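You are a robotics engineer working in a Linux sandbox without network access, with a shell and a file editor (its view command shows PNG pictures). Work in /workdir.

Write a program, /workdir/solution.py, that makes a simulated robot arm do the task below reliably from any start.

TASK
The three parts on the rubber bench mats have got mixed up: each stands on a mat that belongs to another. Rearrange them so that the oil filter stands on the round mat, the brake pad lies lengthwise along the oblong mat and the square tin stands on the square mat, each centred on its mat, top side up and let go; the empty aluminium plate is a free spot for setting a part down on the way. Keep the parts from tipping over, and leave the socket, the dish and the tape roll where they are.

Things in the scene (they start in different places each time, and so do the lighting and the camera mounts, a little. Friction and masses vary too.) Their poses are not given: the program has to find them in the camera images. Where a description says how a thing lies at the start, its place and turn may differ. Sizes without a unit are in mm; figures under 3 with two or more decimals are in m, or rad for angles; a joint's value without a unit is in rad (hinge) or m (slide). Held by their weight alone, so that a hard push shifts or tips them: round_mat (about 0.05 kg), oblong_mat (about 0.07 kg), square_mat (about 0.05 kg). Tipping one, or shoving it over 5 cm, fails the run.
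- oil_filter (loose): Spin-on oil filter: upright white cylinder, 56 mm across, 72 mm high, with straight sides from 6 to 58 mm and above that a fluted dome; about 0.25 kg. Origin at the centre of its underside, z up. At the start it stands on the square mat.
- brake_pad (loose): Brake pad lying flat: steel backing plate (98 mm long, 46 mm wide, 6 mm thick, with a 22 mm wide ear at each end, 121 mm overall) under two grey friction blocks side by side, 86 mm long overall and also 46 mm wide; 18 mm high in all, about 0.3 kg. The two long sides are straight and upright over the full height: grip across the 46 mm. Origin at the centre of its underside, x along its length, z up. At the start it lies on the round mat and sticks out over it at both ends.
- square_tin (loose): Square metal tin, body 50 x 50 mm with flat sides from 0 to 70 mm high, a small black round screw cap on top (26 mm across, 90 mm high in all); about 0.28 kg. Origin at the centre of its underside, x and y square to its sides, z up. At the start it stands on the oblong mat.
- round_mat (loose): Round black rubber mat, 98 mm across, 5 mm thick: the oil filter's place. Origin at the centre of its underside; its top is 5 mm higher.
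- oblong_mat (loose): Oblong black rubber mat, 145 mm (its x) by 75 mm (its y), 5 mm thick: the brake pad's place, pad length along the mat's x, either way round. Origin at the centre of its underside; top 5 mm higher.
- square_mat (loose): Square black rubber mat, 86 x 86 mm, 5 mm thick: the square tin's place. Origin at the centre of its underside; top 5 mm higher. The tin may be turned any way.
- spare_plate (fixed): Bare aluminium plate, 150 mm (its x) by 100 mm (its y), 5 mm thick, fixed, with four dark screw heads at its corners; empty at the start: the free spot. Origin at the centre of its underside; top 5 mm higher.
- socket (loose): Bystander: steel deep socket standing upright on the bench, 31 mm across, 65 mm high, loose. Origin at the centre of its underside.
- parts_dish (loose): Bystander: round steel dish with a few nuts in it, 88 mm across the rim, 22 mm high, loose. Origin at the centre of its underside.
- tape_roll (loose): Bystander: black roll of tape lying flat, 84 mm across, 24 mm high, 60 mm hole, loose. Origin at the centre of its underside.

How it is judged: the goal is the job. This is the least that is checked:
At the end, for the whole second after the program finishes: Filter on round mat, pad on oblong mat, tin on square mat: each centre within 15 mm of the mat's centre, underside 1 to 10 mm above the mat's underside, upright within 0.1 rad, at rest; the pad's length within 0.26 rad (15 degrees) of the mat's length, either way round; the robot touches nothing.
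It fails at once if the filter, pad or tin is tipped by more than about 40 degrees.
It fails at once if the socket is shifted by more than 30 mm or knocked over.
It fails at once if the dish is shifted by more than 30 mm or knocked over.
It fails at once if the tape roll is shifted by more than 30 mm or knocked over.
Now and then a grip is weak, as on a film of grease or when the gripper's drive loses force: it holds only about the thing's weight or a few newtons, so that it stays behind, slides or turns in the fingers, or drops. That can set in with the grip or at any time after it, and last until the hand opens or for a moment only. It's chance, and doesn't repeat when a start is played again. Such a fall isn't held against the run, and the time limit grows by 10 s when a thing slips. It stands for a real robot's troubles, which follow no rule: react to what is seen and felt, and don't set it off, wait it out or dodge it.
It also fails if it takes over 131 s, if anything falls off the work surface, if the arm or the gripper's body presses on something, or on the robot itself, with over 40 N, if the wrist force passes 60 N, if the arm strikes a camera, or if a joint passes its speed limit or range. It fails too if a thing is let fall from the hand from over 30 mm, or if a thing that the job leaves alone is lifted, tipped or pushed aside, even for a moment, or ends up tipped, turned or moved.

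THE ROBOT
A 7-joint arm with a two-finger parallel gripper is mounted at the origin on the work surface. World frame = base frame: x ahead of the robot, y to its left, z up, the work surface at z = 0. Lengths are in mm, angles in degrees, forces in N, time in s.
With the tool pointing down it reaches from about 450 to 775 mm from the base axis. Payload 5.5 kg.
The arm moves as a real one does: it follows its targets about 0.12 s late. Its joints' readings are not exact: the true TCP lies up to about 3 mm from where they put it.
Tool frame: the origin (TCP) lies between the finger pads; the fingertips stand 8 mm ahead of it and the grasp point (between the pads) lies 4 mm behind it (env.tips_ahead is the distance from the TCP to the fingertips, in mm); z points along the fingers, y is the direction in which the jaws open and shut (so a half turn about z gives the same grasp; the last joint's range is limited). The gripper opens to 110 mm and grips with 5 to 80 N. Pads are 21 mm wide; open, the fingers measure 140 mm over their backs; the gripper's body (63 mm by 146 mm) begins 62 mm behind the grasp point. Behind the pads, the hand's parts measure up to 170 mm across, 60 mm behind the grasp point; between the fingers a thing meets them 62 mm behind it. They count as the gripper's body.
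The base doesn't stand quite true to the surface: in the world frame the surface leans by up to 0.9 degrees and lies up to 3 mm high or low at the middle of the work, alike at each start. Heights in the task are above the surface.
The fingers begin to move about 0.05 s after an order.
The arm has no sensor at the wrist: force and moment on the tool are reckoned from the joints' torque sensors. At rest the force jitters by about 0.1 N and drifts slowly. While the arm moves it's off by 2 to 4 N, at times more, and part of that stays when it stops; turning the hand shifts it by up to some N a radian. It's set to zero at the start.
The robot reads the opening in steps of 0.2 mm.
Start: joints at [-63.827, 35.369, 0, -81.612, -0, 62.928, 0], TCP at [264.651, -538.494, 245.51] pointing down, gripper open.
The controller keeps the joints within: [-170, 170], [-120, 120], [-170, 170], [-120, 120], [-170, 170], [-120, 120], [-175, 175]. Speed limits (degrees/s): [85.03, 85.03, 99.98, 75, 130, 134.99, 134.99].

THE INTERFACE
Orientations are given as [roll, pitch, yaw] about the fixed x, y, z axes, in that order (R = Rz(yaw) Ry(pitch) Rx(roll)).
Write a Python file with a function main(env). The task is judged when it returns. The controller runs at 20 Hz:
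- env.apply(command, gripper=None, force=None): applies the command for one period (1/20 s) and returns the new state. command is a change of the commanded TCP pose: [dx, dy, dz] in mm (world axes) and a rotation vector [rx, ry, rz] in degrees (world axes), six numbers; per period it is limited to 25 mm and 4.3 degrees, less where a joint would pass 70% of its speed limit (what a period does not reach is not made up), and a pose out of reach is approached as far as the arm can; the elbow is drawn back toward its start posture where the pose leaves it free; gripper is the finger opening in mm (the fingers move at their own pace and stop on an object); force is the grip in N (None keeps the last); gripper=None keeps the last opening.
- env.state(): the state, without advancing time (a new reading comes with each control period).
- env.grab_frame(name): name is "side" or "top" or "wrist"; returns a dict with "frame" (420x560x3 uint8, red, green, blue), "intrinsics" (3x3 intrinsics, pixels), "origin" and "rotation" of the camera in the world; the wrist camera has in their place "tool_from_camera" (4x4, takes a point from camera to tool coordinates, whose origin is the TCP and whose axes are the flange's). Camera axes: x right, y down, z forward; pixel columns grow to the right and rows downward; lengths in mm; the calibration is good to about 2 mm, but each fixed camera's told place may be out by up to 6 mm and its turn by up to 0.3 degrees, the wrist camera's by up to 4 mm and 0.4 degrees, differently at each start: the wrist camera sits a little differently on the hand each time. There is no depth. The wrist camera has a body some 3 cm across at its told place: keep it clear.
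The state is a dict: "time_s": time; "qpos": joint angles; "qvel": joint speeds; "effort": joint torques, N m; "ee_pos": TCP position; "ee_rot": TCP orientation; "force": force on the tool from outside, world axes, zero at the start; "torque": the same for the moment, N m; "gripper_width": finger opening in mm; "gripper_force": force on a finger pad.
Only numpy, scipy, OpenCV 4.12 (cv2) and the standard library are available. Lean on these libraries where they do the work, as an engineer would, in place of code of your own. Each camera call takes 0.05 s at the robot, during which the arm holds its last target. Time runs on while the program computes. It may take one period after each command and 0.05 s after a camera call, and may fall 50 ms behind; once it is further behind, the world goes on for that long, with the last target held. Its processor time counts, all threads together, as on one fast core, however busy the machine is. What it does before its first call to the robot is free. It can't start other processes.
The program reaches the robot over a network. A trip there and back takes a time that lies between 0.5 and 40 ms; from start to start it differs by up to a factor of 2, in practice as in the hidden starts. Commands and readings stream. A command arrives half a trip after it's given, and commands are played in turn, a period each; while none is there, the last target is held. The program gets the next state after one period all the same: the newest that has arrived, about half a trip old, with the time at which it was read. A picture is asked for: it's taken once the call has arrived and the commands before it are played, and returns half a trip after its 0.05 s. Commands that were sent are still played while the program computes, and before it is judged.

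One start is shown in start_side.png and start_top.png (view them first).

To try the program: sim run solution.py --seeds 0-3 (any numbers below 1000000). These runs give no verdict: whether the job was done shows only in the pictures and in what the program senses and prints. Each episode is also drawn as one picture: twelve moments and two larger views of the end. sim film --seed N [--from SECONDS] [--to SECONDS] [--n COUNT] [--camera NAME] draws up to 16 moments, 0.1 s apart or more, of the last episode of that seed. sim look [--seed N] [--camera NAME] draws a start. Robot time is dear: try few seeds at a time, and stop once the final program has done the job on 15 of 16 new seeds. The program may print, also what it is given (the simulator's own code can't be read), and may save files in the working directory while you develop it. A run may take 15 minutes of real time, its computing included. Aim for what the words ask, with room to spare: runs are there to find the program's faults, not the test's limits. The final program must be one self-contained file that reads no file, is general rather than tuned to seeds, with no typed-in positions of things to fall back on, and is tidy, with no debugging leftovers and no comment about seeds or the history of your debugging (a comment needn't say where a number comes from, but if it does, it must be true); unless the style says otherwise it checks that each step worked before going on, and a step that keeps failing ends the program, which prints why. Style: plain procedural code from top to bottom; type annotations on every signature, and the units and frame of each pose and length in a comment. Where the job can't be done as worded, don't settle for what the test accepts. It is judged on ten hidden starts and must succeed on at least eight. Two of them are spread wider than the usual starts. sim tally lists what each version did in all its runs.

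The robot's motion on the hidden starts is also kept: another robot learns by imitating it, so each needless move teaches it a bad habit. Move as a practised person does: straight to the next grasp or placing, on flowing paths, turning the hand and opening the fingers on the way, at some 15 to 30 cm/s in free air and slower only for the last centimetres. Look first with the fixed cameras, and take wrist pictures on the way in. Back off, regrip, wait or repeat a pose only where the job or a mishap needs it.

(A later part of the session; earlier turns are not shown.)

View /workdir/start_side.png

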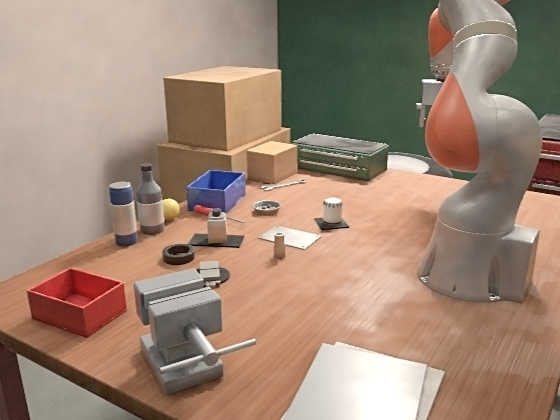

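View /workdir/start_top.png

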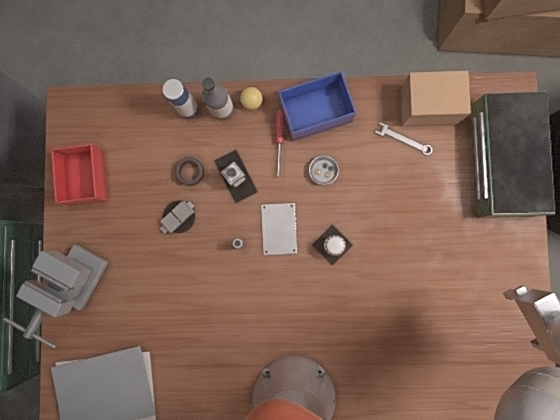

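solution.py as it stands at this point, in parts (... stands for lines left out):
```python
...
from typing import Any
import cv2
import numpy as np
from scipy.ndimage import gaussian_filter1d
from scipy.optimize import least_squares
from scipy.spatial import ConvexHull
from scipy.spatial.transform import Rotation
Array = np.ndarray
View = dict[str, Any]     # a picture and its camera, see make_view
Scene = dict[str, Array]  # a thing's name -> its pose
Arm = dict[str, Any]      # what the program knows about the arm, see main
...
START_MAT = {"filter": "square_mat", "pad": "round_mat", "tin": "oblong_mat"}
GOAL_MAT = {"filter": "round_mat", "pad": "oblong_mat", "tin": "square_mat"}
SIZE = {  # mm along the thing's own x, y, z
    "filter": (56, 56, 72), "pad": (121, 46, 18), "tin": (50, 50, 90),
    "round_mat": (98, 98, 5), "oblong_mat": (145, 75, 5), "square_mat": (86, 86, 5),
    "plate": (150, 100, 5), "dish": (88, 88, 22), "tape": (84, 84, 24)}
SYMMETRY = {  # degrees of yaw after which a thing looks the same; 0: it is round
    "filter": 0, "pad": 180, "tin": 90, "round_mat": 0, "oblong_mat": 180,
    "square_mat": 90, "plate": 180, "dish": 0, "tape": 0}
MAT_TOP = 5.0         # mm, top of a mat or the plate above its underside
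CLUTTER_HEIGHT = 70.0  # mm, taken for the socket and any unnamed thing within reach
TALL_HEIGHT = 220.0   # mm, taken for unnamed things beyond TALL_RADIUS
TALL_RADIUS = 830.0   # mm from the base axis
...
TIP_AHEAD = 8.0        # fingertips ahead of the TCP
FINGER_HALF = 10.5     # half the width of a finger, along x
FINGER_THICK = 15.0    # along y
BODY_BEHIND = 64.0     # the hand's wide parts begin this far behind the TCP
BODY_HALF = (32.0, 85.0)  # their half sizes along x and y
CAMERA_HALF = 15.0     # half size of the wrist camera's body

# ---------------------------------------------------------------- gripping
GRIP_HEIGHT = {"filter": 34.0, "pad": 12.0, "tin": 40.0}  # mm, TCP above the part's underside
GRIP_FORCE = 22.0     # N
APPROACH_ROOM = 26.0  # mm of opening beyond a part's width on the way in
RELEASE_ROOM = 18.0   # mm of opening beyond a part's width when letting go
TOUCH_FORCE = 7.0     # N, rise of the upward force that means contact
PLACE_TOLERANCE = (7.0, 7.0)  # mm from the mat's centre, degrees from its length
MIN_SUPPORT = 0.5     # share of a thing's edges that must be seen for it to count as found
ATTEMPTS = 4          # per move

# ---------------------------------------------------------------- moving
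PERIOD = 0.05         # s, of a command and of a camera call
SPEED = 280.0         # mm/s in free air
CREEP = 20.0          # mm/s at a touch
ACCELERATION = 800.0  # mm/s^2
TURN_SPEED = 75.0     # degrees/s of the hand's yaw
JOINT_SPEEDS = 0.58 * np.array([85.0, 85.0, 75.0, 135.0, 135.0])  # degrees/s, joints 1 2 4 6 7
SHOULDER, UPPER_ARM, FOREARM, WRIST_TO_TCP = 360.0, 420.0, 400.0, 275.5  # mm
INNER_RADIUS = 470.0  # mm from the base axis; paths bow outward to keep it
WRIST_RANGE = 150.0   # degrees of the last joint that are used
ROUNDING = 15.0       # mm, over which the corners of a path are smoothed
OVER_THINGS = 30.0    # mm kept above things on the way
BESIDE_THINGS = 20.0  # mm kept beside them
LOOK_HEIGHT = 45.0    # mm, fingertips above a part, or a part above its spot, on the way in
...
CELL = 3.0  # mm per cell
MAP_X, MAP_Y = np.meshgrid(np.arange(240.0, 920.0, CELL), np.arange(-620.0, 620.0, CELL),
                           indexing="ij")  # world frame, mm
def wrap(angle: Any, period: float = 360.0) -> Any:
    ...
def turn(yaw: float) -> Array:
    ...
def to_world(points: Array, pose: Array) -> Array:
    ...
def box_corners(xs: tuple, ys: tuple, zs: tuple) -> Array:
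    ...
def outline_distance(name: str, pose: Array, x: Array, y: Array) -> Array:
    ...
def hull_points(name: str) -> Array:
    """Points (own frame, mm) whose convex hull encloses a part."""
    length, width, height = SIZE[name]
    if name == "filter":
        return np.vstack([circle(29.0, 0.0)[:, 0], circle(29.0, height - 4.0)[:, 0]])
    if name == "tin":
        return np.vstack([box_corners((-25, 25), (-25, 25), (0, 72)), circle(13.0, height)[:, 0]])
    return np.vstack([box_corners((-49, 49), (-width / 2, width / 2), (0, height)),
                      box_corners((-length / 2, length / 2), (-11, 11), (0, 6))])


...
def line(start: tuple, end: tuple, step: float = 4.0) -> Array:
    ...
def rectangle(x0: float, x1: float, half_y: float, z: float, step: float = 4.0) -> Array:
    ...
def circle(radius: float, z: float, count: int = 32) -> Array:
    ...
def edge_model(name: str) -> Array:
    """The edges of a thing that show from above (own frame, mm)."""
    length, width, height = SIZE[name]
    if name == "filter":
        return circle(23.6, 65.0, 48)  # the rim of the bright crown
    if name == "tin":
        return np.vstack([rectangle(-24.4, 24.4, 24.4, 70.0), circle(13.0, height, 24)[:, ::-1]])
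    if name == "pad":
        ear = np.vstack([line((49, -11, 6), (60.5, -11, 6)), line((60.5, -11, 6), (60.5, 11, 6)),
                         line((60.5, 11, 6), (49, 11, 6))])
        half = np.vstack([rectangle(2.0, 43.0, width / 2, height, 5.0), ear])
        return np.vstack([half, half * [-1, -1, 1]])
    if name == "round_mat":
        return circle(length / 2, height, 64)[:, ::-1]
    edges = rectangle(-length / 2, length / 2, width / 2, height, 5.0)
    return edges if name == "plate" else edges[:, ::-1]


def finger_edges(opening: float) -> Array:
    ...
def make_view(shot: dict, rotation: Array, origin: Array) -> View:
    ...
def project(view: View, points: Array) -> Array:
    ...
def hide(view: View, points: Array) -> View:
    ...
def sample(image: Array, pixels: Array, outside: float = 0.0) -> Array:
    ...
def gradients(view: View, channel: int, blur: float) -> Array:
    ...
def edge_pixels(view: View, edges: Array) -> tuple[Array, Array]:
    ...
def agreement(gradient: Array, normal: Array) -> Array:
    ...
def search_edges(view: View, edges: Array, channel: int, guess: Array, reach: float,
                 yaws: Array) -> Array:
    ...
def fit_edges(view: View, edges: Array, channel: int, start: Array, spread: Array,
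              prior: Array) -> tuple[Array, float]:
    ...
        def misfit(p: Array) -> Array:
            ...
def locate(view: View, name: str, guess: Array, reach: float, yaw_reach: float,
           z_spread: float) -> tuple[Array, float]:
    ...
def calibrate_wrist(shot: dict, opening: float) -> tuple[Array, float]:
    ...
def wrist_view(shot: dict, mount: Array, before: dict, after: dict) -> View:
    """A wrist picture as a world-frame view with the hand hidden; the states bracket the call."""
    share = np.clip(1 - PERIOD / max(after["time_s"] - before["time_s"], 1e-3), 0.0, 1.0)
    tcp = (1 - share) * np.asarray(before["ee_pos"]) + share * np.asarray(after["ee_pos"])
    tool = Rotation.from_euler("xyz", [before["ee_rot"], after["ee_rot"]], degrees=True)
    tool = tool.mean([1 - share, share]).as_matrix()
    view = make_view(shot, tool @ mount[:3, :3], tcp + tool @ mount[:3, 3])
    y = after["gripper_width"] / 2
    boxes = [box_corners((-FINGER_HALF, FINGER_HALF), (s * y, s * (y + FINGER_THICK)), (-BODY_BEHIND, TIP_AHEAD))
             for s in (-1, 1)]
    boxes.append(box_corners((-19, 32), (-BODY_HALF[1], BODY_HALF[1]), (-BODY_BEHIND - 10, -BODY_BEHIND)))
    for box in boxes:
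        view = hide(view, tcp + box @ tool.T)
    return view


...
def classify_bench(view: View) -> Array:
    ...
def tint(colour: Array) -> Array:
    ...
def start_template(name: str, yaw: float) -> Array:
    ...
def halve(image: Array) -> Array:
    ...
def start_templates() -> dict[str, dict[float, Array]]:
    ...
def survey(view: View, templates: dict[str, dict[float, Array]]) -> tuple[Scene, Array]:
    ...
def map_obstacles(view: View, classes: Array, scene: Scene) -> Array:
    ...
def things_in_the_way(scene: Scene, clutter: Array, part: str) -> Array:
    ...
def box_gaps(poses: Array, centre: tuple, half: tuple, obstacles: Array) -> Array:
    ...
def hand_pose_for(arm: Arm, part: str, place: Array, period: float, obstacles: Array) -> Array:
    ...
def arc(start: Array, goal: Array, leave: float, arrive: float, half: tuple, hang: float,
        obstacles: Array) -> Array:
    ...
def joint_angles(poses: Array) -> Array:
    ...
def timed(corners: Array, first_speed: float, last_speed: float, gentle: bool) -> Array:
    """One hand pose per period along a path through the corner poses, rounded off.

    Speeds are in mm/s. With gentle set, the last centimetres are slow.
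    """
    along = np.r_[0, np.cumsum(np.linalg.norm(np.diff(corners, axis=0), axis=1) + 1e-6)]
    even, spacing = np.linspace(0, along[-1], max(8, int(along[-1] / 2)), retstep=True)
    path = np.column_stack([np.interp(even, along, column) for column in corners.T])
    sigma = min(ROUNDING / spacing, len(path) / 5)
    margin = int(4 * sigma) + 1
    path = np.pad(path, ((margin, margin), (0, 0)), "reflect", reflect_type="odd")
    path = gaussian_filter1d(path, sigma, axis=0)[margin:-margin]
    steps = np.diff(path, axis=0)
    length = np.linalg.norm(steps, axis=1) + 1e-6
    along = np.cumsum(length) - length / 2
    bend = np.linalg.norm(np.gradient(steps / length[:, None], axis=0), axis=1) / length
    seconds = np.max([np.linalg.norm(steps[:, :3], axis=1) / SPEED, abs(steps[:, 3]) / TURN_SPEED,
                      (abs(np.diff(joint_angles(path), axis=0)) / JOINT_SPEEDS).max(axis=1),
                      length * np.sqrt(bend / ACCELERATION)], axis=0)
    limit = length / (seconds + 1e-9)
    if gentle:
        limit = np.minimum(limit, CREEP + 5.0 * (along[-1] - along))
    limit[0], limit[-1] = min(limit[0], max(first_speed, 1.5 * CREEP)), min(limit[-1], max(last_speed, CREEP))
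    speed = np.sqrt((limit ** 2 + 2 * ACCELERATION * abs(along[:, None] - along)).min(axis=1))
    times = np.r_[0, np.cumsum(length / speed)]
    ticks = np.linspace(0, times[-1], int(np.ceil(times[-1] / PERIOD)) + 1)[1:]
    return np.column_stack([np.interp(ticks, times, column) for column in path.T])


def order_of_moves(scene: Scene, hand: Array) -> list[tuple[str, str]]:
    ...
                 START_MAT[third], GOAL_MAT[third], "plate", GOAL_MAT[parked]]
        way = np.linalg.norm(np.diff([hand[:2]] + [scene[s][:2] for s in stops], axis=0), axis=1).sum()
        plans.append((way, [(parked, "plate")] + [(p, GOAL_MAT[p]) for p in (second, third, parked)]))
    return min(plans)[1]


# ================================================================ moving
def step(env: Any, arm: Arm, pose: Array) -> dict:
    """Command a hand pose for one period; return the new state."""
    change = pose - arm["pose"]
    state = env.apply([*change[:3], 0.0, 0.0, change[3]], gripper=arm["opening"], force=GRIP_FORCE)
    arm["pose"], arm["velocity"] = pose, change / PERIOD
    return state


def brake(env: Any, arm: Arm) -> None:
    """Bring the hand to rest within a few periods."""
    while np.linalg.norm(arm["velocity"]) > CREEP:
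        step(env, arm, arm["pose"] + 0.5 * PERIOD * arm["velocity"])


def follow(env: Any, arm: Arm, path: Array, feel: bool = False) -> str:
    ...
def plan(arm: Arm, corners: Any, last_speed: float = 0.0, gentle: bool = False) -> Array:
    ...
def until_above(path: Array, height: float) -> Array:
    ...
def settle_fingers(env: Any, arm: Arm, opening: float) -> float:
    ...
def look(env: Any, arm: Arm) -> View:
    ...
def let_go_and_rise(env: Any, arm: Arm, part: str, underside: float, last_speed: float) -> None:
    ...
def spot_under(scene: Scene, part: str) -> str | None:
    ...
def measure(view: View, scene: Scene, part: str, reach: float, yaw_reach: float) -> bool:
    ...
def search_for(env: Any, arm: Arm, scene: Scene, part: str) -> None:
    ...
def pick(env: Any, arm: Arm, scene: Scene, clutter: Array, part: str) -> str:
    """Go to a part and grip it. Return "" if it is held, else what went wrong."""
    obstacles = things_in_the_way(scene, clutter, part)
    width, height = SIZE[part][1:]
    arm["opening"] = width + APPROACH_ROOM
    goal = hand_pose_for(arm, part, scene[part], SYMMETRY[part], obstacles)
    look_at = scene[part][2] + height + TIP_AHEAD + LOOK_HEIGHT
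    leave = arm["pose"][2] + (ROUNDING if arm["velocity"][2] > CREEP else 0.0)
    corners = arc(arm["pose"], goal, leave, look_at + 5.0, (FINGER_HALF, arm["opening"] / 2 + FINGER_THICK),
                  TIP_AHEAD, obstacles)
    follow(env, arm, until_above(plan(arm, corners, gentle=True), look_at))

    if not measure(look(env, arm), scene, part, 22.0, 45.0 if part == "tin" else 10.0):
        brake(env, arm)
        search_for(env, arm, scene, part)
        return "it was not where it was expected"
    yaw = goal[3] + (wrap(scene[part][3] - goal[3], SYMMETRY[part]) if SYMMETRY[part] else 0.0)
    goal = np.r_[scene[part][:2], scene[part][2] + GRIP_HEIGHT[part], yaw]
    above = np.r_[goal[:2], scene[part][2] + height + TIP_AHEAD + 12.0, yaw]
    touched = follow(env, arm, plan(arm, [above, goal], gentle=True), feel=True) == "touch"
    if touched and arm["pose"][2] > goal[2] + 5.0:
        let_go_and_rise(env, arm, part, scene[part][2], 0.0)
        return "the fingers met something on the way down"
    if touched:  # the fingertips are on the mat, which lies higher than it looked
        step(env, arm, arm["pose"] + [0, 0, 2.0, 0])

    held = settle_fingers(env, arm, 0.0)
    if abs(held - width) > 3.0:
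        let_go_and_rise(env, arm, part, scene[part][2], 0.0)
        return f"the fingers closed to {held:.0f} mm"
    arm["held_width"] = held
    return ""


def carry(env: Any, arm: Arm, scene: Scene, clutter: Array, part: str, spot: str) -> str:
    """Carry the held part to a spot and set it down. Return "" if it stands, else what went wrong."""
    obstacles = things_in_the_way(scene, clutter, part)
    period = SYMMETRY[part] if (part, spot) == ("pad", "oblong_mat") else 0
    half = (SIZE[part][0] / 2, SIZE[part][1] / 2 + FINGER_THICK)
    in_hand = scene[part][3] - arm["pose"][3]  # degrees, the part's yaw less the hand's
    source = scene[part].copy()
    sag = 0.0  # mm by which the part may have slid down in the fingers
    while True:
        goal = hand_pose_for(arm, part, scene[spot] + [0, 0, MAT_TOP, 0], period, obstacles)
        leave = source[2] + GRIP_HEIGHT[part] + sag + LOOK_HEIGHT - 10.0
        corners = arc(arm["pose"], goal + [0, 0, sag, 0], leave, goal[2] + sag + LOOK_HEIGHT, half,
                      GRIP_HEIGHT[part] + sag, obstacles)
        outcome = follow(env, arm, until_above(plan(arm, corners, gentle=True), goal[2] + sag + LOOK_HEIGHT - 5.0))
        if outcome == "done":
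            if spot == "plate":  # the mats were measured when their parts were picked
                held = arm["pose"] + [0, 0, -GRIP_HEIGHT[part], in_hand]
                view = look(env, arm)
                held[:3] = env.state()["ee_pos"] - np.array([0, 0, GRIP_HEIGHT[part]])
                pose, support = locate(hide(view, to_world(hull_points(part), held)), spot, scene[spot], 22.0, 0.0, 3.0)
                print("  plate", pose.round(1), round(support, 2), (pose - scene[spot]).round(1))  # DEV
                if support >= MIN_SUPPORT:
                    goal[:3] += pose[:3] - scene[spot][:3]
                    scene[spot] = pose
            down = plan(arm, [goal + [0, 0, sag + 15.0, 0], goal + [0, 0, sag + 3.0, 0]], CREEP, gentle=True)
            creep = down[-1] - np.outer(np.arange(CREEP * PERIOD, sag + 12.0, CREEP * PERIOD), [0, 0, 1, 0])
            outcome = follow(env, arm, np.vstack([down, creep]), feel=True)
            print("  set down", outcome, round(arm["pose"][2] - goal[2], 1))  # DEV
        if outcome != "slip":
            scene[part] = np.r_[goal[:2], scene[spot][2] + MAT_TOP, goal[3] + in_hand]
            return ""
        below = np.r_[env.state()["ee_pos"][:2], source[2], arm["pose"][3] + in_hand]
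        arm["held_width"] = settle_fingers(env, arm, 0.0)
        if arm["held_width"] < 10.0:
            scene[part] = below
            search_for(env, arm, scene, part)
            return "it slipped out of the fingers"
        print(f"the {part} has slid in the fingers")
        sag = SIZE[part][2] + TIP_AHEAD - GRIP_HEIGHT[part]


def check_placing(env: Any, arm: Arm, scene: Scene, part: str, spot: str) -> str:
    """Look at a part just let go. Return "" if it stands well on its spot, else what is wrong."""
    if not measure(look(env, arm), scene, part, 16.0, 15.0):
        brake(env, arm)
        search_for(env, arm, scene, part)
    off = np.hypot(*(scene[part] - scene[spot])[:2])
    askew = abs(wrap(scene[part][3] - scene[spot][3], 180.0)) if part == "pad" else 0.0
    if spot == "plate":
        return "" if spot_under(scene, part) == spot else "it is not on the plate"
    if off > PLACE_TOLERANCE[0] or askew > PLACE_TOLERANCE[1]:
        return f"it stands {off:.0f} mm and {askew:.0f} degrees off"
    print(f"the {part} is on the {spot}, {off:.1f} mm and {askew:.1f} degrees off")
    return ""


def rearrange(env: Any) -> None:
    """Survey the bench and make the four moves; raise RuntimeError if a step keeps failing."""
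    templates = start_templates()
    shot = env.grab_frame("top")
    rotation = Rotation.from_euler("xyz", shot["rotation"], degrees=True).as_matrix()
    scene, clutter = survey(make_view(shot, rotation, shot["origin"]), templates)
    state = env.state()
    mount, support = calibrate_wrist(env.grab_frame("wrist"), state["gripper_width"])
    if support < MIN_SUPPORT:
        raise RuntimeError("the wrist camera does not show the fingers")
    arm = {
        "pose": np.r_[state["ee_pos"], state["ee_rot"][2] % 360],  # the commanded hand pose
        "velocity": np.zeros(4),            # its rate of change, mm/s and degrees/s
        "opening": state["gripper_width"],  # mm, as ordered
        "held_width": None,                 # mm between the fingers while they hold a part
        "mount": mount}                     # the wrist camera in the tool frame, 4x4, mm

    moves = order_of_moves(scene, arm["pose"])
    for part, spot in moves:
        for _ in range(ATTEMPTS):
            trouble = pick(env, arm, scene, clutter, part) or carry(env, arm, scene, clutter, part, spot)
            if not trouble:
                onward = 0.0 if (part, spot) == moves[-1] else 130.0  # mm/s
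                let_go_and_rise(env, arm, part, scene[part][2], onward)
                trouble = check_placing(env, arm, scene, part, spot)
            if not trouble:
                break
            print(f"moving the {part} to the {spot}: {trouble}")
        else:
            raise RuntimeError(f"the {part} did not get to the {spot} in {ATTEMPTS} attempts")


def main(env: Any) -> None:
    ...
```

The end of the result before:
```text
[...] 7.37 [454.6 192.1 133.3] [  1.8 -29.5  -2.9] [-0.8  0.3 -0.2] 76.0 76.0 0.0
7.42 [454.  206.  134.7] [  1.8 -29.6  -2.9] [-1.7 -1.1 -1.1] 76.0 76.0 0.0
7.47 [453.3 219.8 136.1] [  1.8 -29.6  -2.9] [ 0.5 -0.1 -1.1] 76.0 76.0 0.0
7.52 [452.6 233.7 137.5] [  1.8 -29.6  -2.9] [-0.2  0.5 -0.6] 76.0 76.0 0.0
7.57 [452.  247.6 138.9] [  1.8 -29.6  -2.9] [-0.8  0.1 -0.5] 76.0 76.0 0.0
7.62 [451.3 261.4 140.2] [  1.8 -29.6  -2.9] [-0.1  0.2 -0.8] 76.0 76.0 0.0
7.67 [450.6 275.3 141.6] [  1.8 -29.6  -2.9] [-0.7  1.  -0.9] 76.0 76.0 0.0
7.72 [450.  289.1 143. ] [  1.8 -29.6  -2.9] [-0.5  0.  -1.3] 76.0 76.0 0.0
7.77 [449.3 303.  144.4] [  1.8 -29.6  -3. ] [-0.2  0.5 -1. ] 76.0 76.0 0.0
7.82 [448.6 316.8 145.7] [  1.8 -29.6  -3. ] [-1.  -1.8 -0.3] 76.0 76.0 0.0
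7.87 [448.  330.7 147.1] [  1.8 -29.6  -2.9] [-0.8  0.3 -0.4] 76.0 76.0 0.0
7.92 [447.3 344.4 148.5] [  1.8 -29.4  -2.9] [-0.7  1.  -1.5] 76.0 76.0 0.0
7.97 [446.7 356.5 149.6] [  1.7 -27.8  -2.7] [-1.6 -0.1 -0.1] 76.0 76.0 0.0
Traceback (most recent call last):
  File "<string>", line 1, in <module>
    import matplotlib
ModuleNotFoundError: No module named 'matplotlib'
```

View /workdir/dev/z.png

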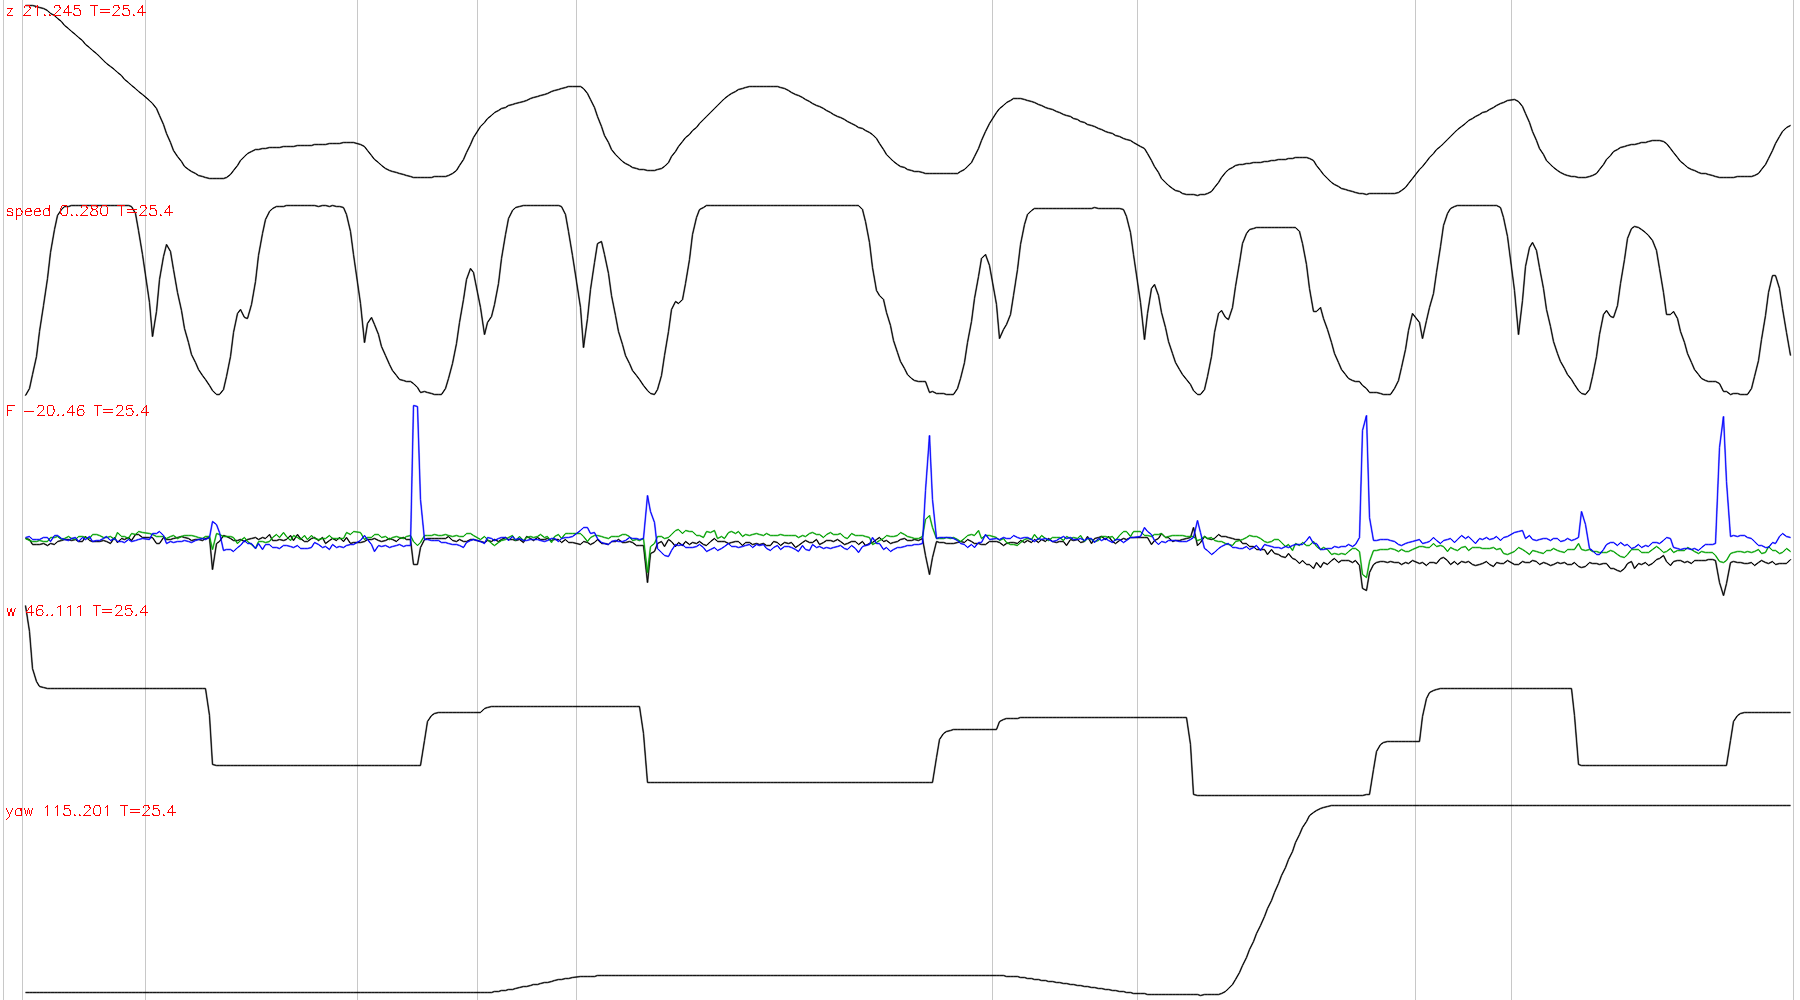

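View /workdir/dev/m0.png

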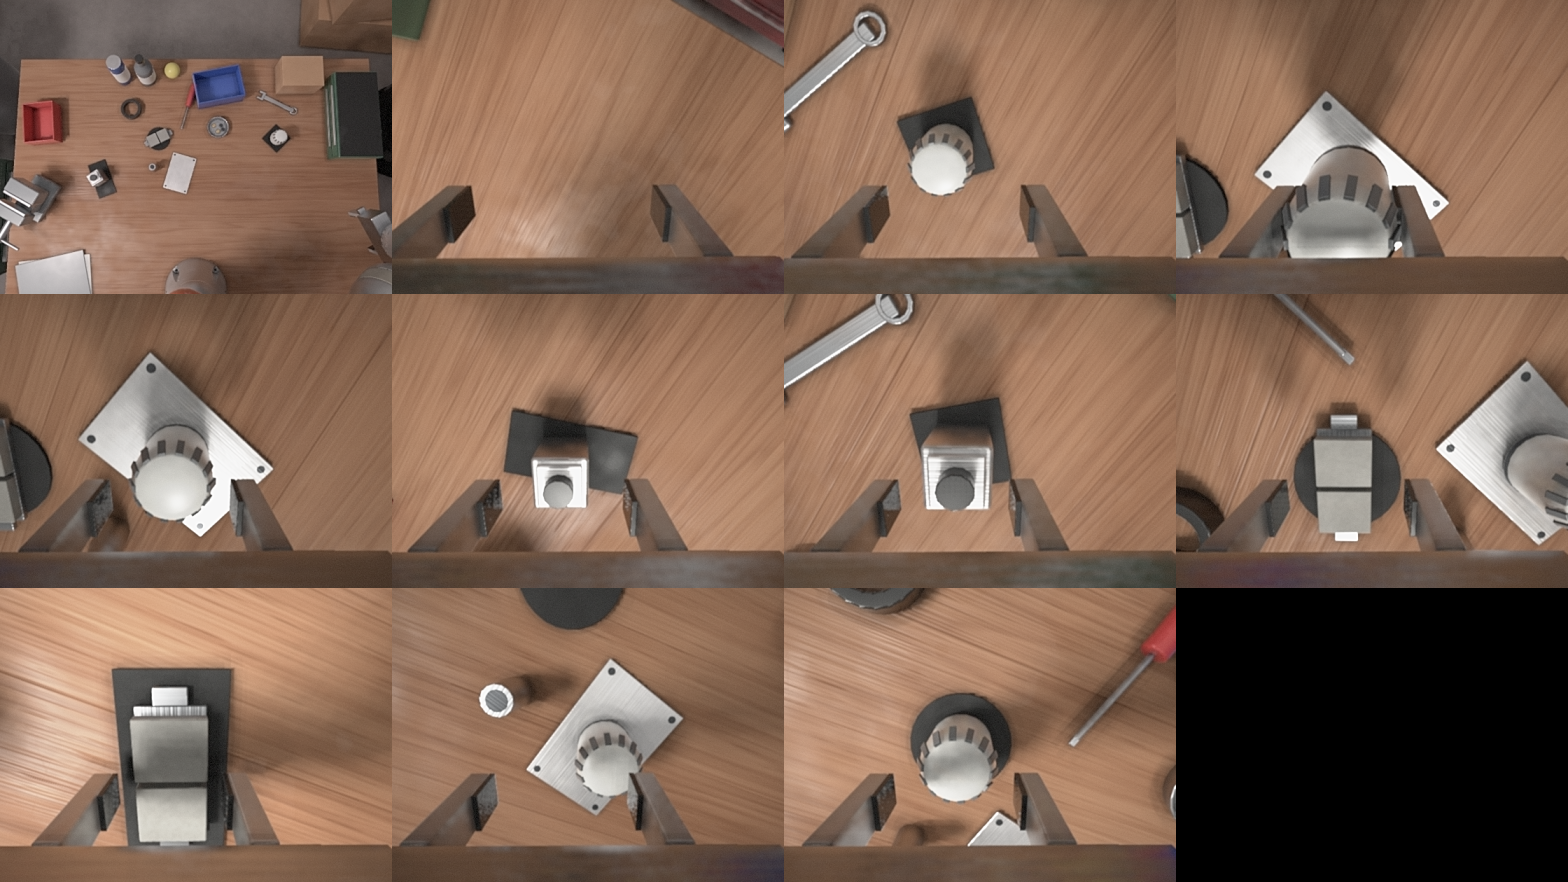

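```bash
cd /workdir; cat > dev/t3.py <<'E'
import sys; sys.path.insert(0,'.')
from solution import *
import solution,pickle
np.set_printoptions(precision=2,suppress=True,linewidth=170)
def draw(im,view,edges,col=(0,255,0),S=3):
    m,n=edge_pixels(view,edges)
    for p in m: cv2.circle(im,tuple(np.round((p+.5)*S-.5).astype(int)),2,col,-1)
def big(view,S=3): return cv2.resize(view['image'][:,:,::-1].copy(),None,fx=S,fy=S,interpolation=cv2.INTER_CUBIC)
if __name__=='__main__':
  log,pics=pickle.load(open('data/run_42496.pkl','rb'))
  mount,_=calibrate_wrist(pics[1][2],pics[1][3]['gripper_width'])
  for n,a,f,b in pics[2:]: print(a['time_s'],b['time_s'],a['ee_pos'],b['ee_pos']-a['ee_pos'],b['ee_rot'])
  ims=[]
  for k in (4,9):
    n,a,f,b=pics[k]; v=wrist_view(f,mount,a,b)
    p,s=locate(v,'filter',np.array([460.8,66.6,7.8,0]),22,0,.1)
    q,s2=locate(hide(v,to_world(hull_points('filter'),p)),'plate',np.array([460.8,66.6,2.8,163]),22,0,3); print(p,s,q,s2)
    im=big(v); draw(im,v,to_world(edge_model('filter'),p)); draw(im,v,to_world(edge_model('plate'),q),(0,0,255)); ims.append(im[200:1100,300:1250])
  cv2.imwrite('dev/z.png',np.hstack(ims))
E
python3 dev/t3.py
```

View /workdir/dev/z.png

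```text
2.0167 2.0667 [ 586.13 -347.41  139.51] [ 6.34  3.87 -3.86] [179.98   0.09 116.21]
5.0167 5.0667 [471.79  43.14  82.65] [-2.71  7.77 -1.01] [-180.      0.08  116.21]
6.7167 6.7667 [460.82  65.96  89.44] [0.09 0.01 7.79] [179.98   0.1  116.17]
8.1167 8.175 [446.57 364.15 149.71] [-0.53  9.33 -0.32] [179.97   0.07 123.14]
14.025 14.075 [ 603.11 -338.01  105.51] [ 0.05 -0.04  8.04] [179.99   0.12 123.73]
16.075 16.125 [608.19 131.24  83.04] [ 0.06  8.02 -2.32] [179.98   0.08 115.74]
20.025 20.075 [438.57 384.65  40.61] [0.1  0.09 6.24] [-179.99    0.09 -159.32]
21.375 21.4333 [458.69 100.95 132.22] [  0.71 -11.01   1.09] [-179.99    0.09 -159.36]
25.3833 25.4333 [604.12 153.35 103.54] [-0.07 -0.02  1.74] [-180.      0.12 -159.32]
[460.76  66.68   7.82  -0.  ] 0.9791666666666666 [460.34  66.01   3.58 162.95] 0.9859154929577465
[459.29  61.82   7.79   0.  ] 0.9459459459459459 [459.55  64.62   2.74 162.97] 1.0
```

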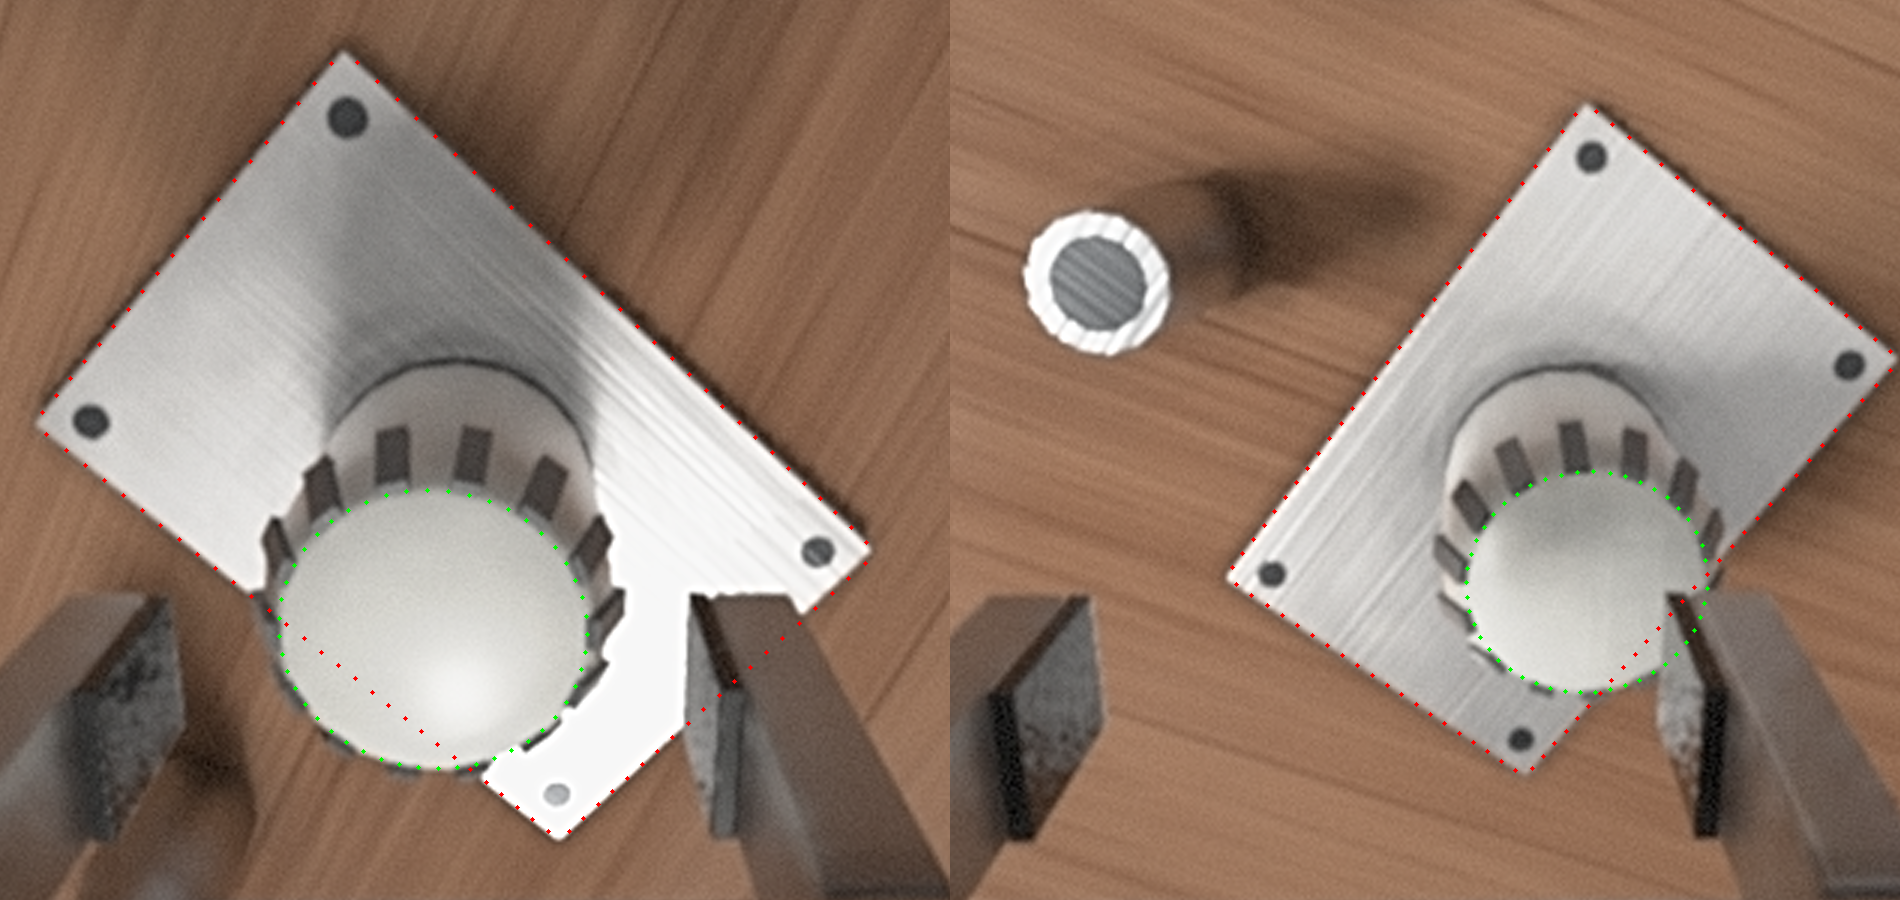

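```bash
cd /workdir; sed -i 's|share = np.clip(1 - PERIOD / max|share = np.clip(1 - SHOT_AGE / max|; s|^SPEED = 280.0 |SHOT_AGE = 0.058      # s by which a picture is older than the state that follows it\nSPEED = 280.0 |' solution.py; cat > dev/t4.py <<'E'
import sys; sys.path.insert(0,'dev')
from t3 import *
log,pics=pickle.load(open('data/run_42496.pkl','rb'))
mount,_=calibrate_wrist(pics[1][2],pics[1][3]['gripper_width'])
for z in (65,68,70,72):
  for r in (22.6,23,23.4):
    out=[]
    for k in (4,9):
        n,a,f,b=pics[k]; v=wrist_view(f,mount,a,b)
        g=np.array([460.8,66.6,7.5,0]); e=circle(r,z,48)
        c=search_edges(v,e,2,g,10,np.zeros(1)); p,s=fit_edges(v,e,2,c,np.array([10,10,.05,.01]),c)
        q,s2=locate(hide(v,to_world(hull_points('filter'),p)),'plate',g-[0,0,5,-163],22,0,.1)
        p2,_=fit_edges(v,e,2,p,np.array([10,10,30,.01]),p)
        out+=[*(p-q)[:2],s,p2[2]-7.5]
    print(z,r,np.array(out),q)
t=np.array([s['time_s'] for _,_,s in log]); F=np.array([s['force'][2] for _,_,s in log]); Z=np.array([s['ee_pos'][2] for _,_,s in log])
C=np.cumsum([c[2] for c,_,_ in log])+pics[0][3]['ee_pos'][2]
for i in np.flatnonzero((F[1:]>10)&(F[:-1]<10)): print(t[i],F[i-1:i+5],Z[i-1:i+5],C[i-1:i+5])
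E
python3 dev/t4.py
```

```text
65 22.6 [ 0.94  0.27  0.52  6.63 -0.55 -1.8   0.59  6.95] [459.45  66.13   2.51 162.99]
65 23 [ 0.68 -0.79  0.98  4.43 -0.31 -2.38  0.86  3.94] [459.45  66.13   2.52 162.99]
65 23.4 [ 0.33  0.77  0.88  1.94 -0.33 -2.7   0.92  0.74] [459.45  66.13   2.52 162.99]
68 22.6 [ 1.02 -2.18  0.96  3.87  1.   -1.53  0.86  3.99] [459.45  66.12   2.52 163.  ]
68 23 [ 0.73 -0.78  0.92  1.44  0.89 -1.85  0.89  0.97] [459.45  66.12   2.52 163.  ]
68 23.4 [ 0.86 -0.82  0.85 -0.95  0.96 -2.11  0.95 -2.11] [459.45  66.12   2.52 163.  ]
70 22.6 [ 0.99 -1.8   0.9   1.85  1.72 -1.2   0.86  2.05] [459.45  66.12   2.51 162.99]
70 23 [ 1.01 -1.76  0.92 -0.5   1.68 -1.48  0.95 -1.  ] [459.45  66.12   2.51 162.99]
70 23.4 [ 0.92 -2.11  0.65 -2.56  1.86 -1.9   0.78 -4.04] [459.45  66.12   2.51 162.99]
72 22.6 [ 1.48 -2.92  0.9  -0.09  2.51 -0.89  0.89  0.25] [459.45  66.12   2.51 162.99]
72 23 [ 1.63 -3.18  0.73 -2.02  2.65 -1.17  0.89 -2.84] [459.45  66.12   2.51 162.99]
72 23.4 [ 1.26 -3.69  0.65 -1.15  2.66 -1.66  0.7  -5.97] [459.45  66.12   2.51 162.99]
5.8167 [-2.62 -2.76 46.26 45.77 13.18 -0.55] [43.89 42.89 42.02 41.5  41.69 41.94] [41.81 40.81 39.81 42.33 42.33 42.33]
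9.125 [-0.54 -0.32 14.68  9.03  5.32 -3.65] [51.43 50.72 50.4  50.37 50.41 50.8 ] [50.21 50.21 50.21 50.21 51.7  54.39]
13.075 [-2.5  -2.16 16.28 35.56 13.39 -0.14] [48.2  47.18 46.19 45.98 46.23 46.27] [46.19 45.19 44.19 46.5  46.5  46.5 ]
19.275 [-2.5  -0.03 37.5  42.62  6.92 -1.12] [24.26 23.26 22.53 22.1  22.26 22.45] [22.21 21.21 20.21 22.84 22.84 22.84]
24.3333 [-2.47 -2.   31.42 42.17 19.62  0.5 ] [43.9  42.89 42.07 41.88 42.11 42.14] [41.86 40.86 39.86 42.38 42.38 42.38]
```

```bash
cd /workdir; python3 - <<'E'
s=open('solution.py').read()
def rep(a,b):
    global s
    assert s.count(a)==1,(a,s.count(a)); s=s.replace(a,b)
rep("circle(23.6, 65.0, 48)","circle(22.9, 70.0, 48)")
rep("circle(29.0, height - 4.0)","circle(29.0, height - 2.0)")
rep('"pad": 12.0','"pad": 13.0')
rep("GRIP_FORCE = 22.0     # N","GRIP_FORCE = 14.0     # N; a part pressed on its spot slides in the fingers at a safe force")
rep("TOUCH_FORCE = 7.0 ","TOUCH_FORCE = 6.0 ")
rep("CREEP = 20.0          # mm/s at a touch","CLIMB_SPEED = 170.0   # mm/s up or down\nSLOW = 25.0           # mm/s, from which the hand starts and stops\nCREEP = 10.0          # mm/s at a touch")
rep("abs(steps[:, 3]) / TURN_SPEED,","abs(steps[:, 2]) / CLIMB_SPEED,\n                      abs(steps[:, 3]) / TURN_SPEED,")
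rep("CREEP + 5.0 * (along[-1] - along)","SLOW + 5.0 * (along[-1] - along)")
rep("max(first_speed, 1.5 * CREEP)), min(limit[-1], max(last_speed, CREEP))","max(first_speed, SLOW)), min(limit[-1], max(last_speed, SLOW))")
rep('np.linalg.norm(arm["velocity"]) > CREEP','np.linalg.norm(arm["velocity"]) > SLOW')
rep('arm["velocity"][2] > CREEP','arm["velocity"][2] > SLOW')
a=s.index("def carry("); b=s.index("def check_placing")
s=s[:a]+'''def measure_plate(view: View, scene: Scene, part: str, held: Array) -> None:
    """Update the plate's pose from a wrist view in which a part is held at the pose held."""
    pose, support = locate(hide(view, to_world(hull_points(part), held)), "plate", scene["plate"], 22.0, 0.0, 3.0)
    print("  plate", pose.round(1), round(support, 2), (pose - scene["plate"]).round(1))  # DEV
    if support >= MIN_SUPPORT:
        scene["plate"] = pose


def set_down(env: Any, arm: Arm, part: str, goal: Array, sag: float) -> str:
    """Lower the held part until it is felt to stand, about at the hand pose goal; return as follow does.

    The part may hang lower in the fingers than it was gripped, by up to sag (mm).
    """
    down = plan(arm, [goal + [0, 0, sag + 15.0, 0], goal + [0, 0, sag + 2.0, 0]], gentle=True)
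    beyond = min(7.0, (GRIP_HEIGHT[part] - TIP_AHEAD) / 2)  # mm; keeps the fingertips off the mat
    depths = np.arange(CREEP * PERIOD, sag + 2.0 + beyond, CREEP * PERIOD)
    outcome = follow(env, arm, np.vstack([down, down[-1] - np.outer(depths, [0, 0, 1, 0])]), feel=True)
    print("  set down", outcome, round(arm["pose"][2] - goal[2], 1))  # DEV
    return outcome


def carry(env: Any, arm: Arm, scene: Scene, clutter: Array, part: str, spot: str) -> str:
    """Carry the held part to a spot and set it down. Return "" if it stands, else what went wrong."""
    obstacles = things_in_the_way(scene, clutter, part)
    period = SYMMETRY[part] if spot == "oblong_mat" else 0
    half = (SIZE[part][0] / 2, SIZE[part][1] / 2 + FINGER_THICK)
    in_hand = np.array([0, 0, -GRIP_HEIGHT[part], scene[part][3] - arm["pose"][3]])  # part's pose less the hand's
    for sag in (0.0, SIZE[part][2] + TIP_AHEAD - GRIP_HEIGHT[part]):  # mm the part may have slid down
        goal = hand_pose_for(arm, part, scene[spot] + [0, 0, MAT_TOP, 0], period, obstacles)
        hang, look_at = GRIP_HEIGHT[part] + sag, goal[2] + sag + LOOK_HEIGHT - 5.0
        corners = arc(arm["pose"], goal + [0, 0, sag, 0], scene[part][2] + hang + OVER_THINGS + MAT_TOP,
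                      look_at + 5.0, half, hang, obstacles)
        outcome = follow(env, arm, until_above(plan(arm, corners, gentle=True), look_at))
        if outcome == "done":
            if spot == "plate":  # the mats were measured when their parts were picked
                held = measured_pose(env) + in_hand
                measure_plate(look(env, arm), scene, part, held)
                goal[:3] = scene[spot][:3] + [0, 0, MAT_TOP + GRIP_HEIGHT[part]]
            outcome = set_down(env, arm, part, goal, sag)
        if outcome != "slip":
            scene[part] = goal + in_hand
            return ""
        slipped_at = measured_pose(env) + in_hand
        arm["held_width"] = settle_fingers(env, arm, 0.0)
        print("  slip", round(env.state()["time_s"], 2), slipped_at.round(1), arm["held_width"])  # DEV
        if arm["held_width"] < 10.0:
            break
        print(f"the {part} has slid down in the fingers")
    else:
        raise RuntimeError(f"the {part} keeps sliding in the fingers")
    scene[part] = np.r_[slipped_at[:2], scene[part][2], slipped_at[3]]
    search_for(env, arm, scene, part)
    return "it slipped out of the fingers"


'''+s[b:]
rep('''def step(env''','''def measured_pose(env: Any) -> Array:
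    """The hand's pose as the joints read it."""
    state = env.state()
    return np.r_[state["ee_pos"], state["ee_rot"][2] % 360]


def step(env''')
rep('''np.r_[state["ee_pos"], state["ee_rot"][2] % 360],  # the commanded''','''measured_pose(env),         # the commanded''')
open('solution.py','w').write(s)
E
cat solution.py dev/rec.py > dev/run.py; sim run dev/run.py --seeds 1-4
```

```text
seed 1: ran (27.69 s, 0.27 s of it while the program computed)
  peaks (forces smoothed over 0.04 s; joint_speed as a share of its limit): {'wrist_N': 22.6, 'joint_speed': 0.57}
  printed:
      part filter [669.2  38.7  10.4   0. ] 0.88 [ 5.6 -9.2  5.4  0. ]
      mat square_mat [671.8  42.2   2.    3.5] 0.94 [  6.9 -10.1   2.    0.1]
      plate [ 533.  -221.6    1.   154.6] 1.0 [  5.8 -10.1   1.   -0.6]
      set down touch 0.3
      part filter [ 533.  -221.6    6.1    0. ] 0.9 [-0.  -0.1  0.   0. ]
      part tin [509.1 -26.6   5.  118.5] 0.79 [ 6.3 -8.2 -0.  -0.9]
      mat oblong_mat [509.1 -26.2   3.1 171.6] 1.0 [  6.6 -10.1   3.1  -0.2]
      set down touch 1.9
      part tin [671.5  42.7   7.  118.8] 0.64 [-0.3  0.5 -0.   0.3]
      mat square_mat [671.5  42.5   2.2   3.5] 0.91 [-0.2  0.3  0.2  0. ]
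    the tin is on the square_mat, 0.1 mm and 0.0 degrees off
      part pad [415.6 316.6   9.4  79.5] 0.98 [ 5.3 -9.6  4.4 -0.2]
      mat round_mat [418.7 314.4   4.4  75. ] 0.95 [ 6.  -7.6  4.4  0. ]
      set down touch -0.6
      part pad [509.4 -26.4   8.5  -8.5] 1.0 [ 0.3 -0.3  0.4 -0.1]
      mat oblong_mat [508.6 -25.6   2.5 171.3] 1.0 [-0.5  0.6 -0.6 -0.3]
    the pad is on the oblong_mat, 0.7 mm and 0.2 degrees off
      part filter [ 511.  -221.6    6.1    0. ] 0.0 [-22.   0.   0.   0.]
      search filter [ 533.4 -221.6    6.1    0. ] 0.9
    moving the filter to the round_mat: it was not where it was expected
      part filter [ 533.4 -221.6    6.1    0. ] 0.85 [ 0.1 -0.1  0.   0. ]
      set down touch 0.3
      part filter [419.3 313.5  10.9   0. ] 0.96 [ 0.6 -0.8  1.5  0. ]
      mat round_mat [418.7 314.1   3.4  75. ] 0.93 [-0.  -0.3 -1.   0. ]
    the filter is on the round_mat, 0.5 mm and 0.0 degrees off
    done: each part stands on its own mat
    /workdir/data/run_40755.pkl
seed 2: ran (28.32 s, 0.44 s of it while the program computed)
  peaks (forces smoothed over 0.04 s; joint_speed as a share of its limit): {'wrist_N': 26.97, 'joint_speed': 0.54}
  printed:
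      part filter [ 441.5 -173.9    9.    60. ] 0.94 [-6.2 -0.6  4.   0. ]
      mat square_mat [ 443.4 -170.8    1.2   57.6] 1.0 [-3.8 -1.1  1.2 -0.5]
      plate [476.1 276.8   3.3  17.7] 0.97 [-5.  -1.3  3.3 -0.4]
      set down touch 0.9
      part filter [476.2 276.7   9.4  80. ] 0.83 [ 0.2 -0.1  1.1 -0. ]
      part tin [459.6  45.1   5.1 105.8] 0.83 [-5.1 -0.9  0.1 -3.2]
      mat oblong_mat [459.8  43.7   2.3 139.2] 1.0 [-4.3 -1.7  2.3 -0.1]
      set down touch 0.4
      part tin [ 443.3 -170.9    6.2  105.3] 0.67 [-0.1 -0.1  0.  -0.5]
      mat square_mat [ 443.1 -171.2    1.4   57.5] 1.0 [-0.3 -0.5  0.2 -0.1]
    the tin is on the square_mat, 0.5 mm and 0.0 degrees off
      part pad [630.8 142.5   8.7  35.2] 0.99 [-4.5 -1.2  3.7 -0.6]
      mat round_mat [626.6 142.2   2.7  30. ] 0.93 [-4.4 -0.6  2.7  0. ]
      slip 15.62 [623.4 138.2  39.5  32. ] 0.484
      search pad [631.5 139.4   8.9  34.9] 0.99
    moving the pad to the oblong_mat: it slipped out of the fingers
      part pad [631.5 139.3   8.2  34.9] 0.98 [-0.  -0.  -0.8 -0. ]
      mat round_mat [626.7 141.6   3.1  30. ] 0.92 [ 0.  -0.6  0.4 -0. ]
      set down touch 0.5
      part pad [459.7  43.7   9.2 -40.9] 1.0 [-0.2  0.   1.9 -0. ]
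      mat oblong_mat [459.6  44.3   2.7 138.9] 1.0 [-0.2  0.6  0.4 -0.3]
    the pad is on the oblong_mat, 0.5 mm and 0.3 degrees off
      part filter [454.2 276.7   9.4  80. ] 0.0 [-22.   0.   0.   0.]
      search filter [476.5 276.5   9.5  80. ] 0.85
    moving the filter to the round_mat: it was not where it was expected
      part filter [476.4 276.5   9.5  80. ] 0.88 [-0.1 -0.   0.  -0. ]
      set down touch 0.8
      part filter [626.3 141.5   8.2  80. ] 0.85 [-0.4 -0.1  0.1  0. ]
      mat round_mat [625.8 142.1   1.7  30. ] 0.98 [-0.8  0.5 -1.4 -0. ]
    the filter is on the round_mat, 0.1 mm and 0.0 degrees off
    done: each part stands on its own mat
    /workdir/data/run_41900.pkl
seed 3: ran (24.03 s, 0.21 s of it while the program computed)
  peaks (forces smoothed over 0.04 s; joint_speed as a share of its limit): {'wrist_N': 23.48, 'joint_speed': 0.57}
  printed:
      part filter [ 480.6 -147.7    9.2    0. ] 0.85 [2.3 3.  4.2 0. ]
      mat square_mat [ 479.  -144.7    1.5    1.1] 0.96 [ 1.6  3.1  1.5 -0.4]
      plate [441.2 239.6   3.8  38.9] 1.0 [ 1.   4.2  3.8 -0.4]
      set down touch 0.4
      part filter [441.1 239.7   8.8  15. ] 0.88 [-0.  0. -0.  0.]
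      part tin [457.5   6.8   5.  165.3] 0.77 [0.1 3.6 0.  0.2]
      mat oblong_mat [457.    5.5   2.  148.3] 0.94 [ 0.9  4.   2.  -0.6]
      set down touch 0.0
      part tin [ 479.3 -145.3    6.5  165.4] 0.71 [ 0.4 -0.6  0.   0.1]
      mat square_mat [ 478.3 -143.7    1.2    1. ] 0.87 [-0.7  1.  -0.3 -0.1]
    the tin is on the square_mat, 1.7 mm and 0.0 degrees off
      part pad [602.6 207.7   9.4  21.7] 0.9 [ 0.3  3.3  4.4 -0.6]
      mat round_mat [603.1 209.2   3.5  15. ] 0.92 [0.9 3.5 3.5 0. ]
      set down touch 0.9
      part pad [456.8   5.4   8.2 -31.6] 1.0 [-0.1 -0.   1.3  0. ]
      mat oblong_mat [457.2   5.1   2.2 148.3] 1.0 [ 0.2 -0.4  0.2 -0.1]
    the pad is on the oblong_mat, 1.1 mm and 0.1 degrees off
      part filter [441.5 239.9   8.8  15. ] 0.88 [0.4 0.2 0.  0. ]
      set down touch 0.4
      part filter [602.9 209.    8.4  15. ] 0.88 [-0.3 -0.2 -0.  -0. ]
      mat round_mat [603.2 209.9   1.4  15. ] 0.98 [ 0.   0.7 -2.   0. ]
    the filter is on the round_mat, 1.0 mm and 0.0 degrees off
    done: each part stands on its own mat
    /workdir/data/run_43203.pkl
seed 4: ran (27.27 s, 0.2 s of it while the program computed)
  peaks (forces smoothed over 0.04 s; joint_speed as a share of its limit): {'wrist_N': 20.74, 'joint_speed': 0.58}
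  printed:
      part filter [ 652.1 -268.4    5.     0. ] 0.85 [ 7.6 -2.   0.   0. ]
      mat square_mat [ 6.550e+02 -2.692e+02 -1.000e-01 -2.500e+00] 1.0 [ 8.  -1.8 -0.1 -0.5]
      plate [712.9 114.2   3.  149.6] 0.95 [5.5 1.6 3.  0.2]
      set down touch -0.8
      part filter [713.  113.7   7.9   0. ] 0.88 [ 0.1 -0.5 -0.1  0. ]
      part tin [583.6  31.4   5.  151.7] 0.85 [ 5.7  2.   0.  -1.9]
      mat oblong_mat [584.9  33.4   2.4 149.8] 1.0 [ 6.2  0.6  2.4 -0.2]
      set down touch 1.4
      part tin [ 654.4 -268.9    4.8  151.6] 0.61 [-0.6  0.3 -0.1 -0.1]
      mat square_mat [ 6.548e+02 -2.688e+02  3.000e-01 -2.400e+00] 1.0 [-0.2  0.5  0.5  0.1]
    the tin is on the square_mat, 0.4 mm and 0.0 degrees off
      part pad [442.8 334.8  10.8 140.3] 1.0 [ 4.3  1.1  5.8 -0.3]
      mat round_mat [444.  338.7   4.8 135. ] 1.0 [ 3.6  1.8  4.8 -0. ]
      set down touch 0.8
      part pad [584.8  33.    8.5 149.7] 1.0 [-0.  -0.4  1.1 -0.1]
      mat oblong_mat [584.8  33.    2.1 149.8] 1.0 [-0.1 -0.4 -0.2 -0. ]
    the pad is on the oblong_mat, 0.7 mm and 0.1 degrees off
      part filter [691.  113.7   7.9   0. ] 0.0 [-22.   0.   0.   0.]
      search filter [713.5 114.1   7.9   0. ] 0.88
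    moving the filter to the round_mat: it was not where it was expected
      part filter [713.5 114.1   7.9   0. ] 0.9 [-0.  0. -0. -0.]
      set down touch 0.3
      part filter [443.9 338.2   9.8  -0. ] 0.92 [-0.1 -0.4 -0.  -0. ]
      mat round_mat [443.4 338.8   2.6 135. ] 1.0 [-0.6  0.1 -2.2 -0. ]
    the filter is on the round_mat, 0.3 mm and 0.0 degrees off
    done: each part stands on its own mat
    /workdir/data/run_40862.pkl
seed 1 drawn, picture: /workdir/pics/film_9_1.png
seed 2 drawn, picture: /workdir/pics/film_9_2.png
seed 3 drawn, picture: /workdir/pics/film_9_3.png
seed 4 drawn, picture: /workdir/pics/film_9_4.png
4 run
```

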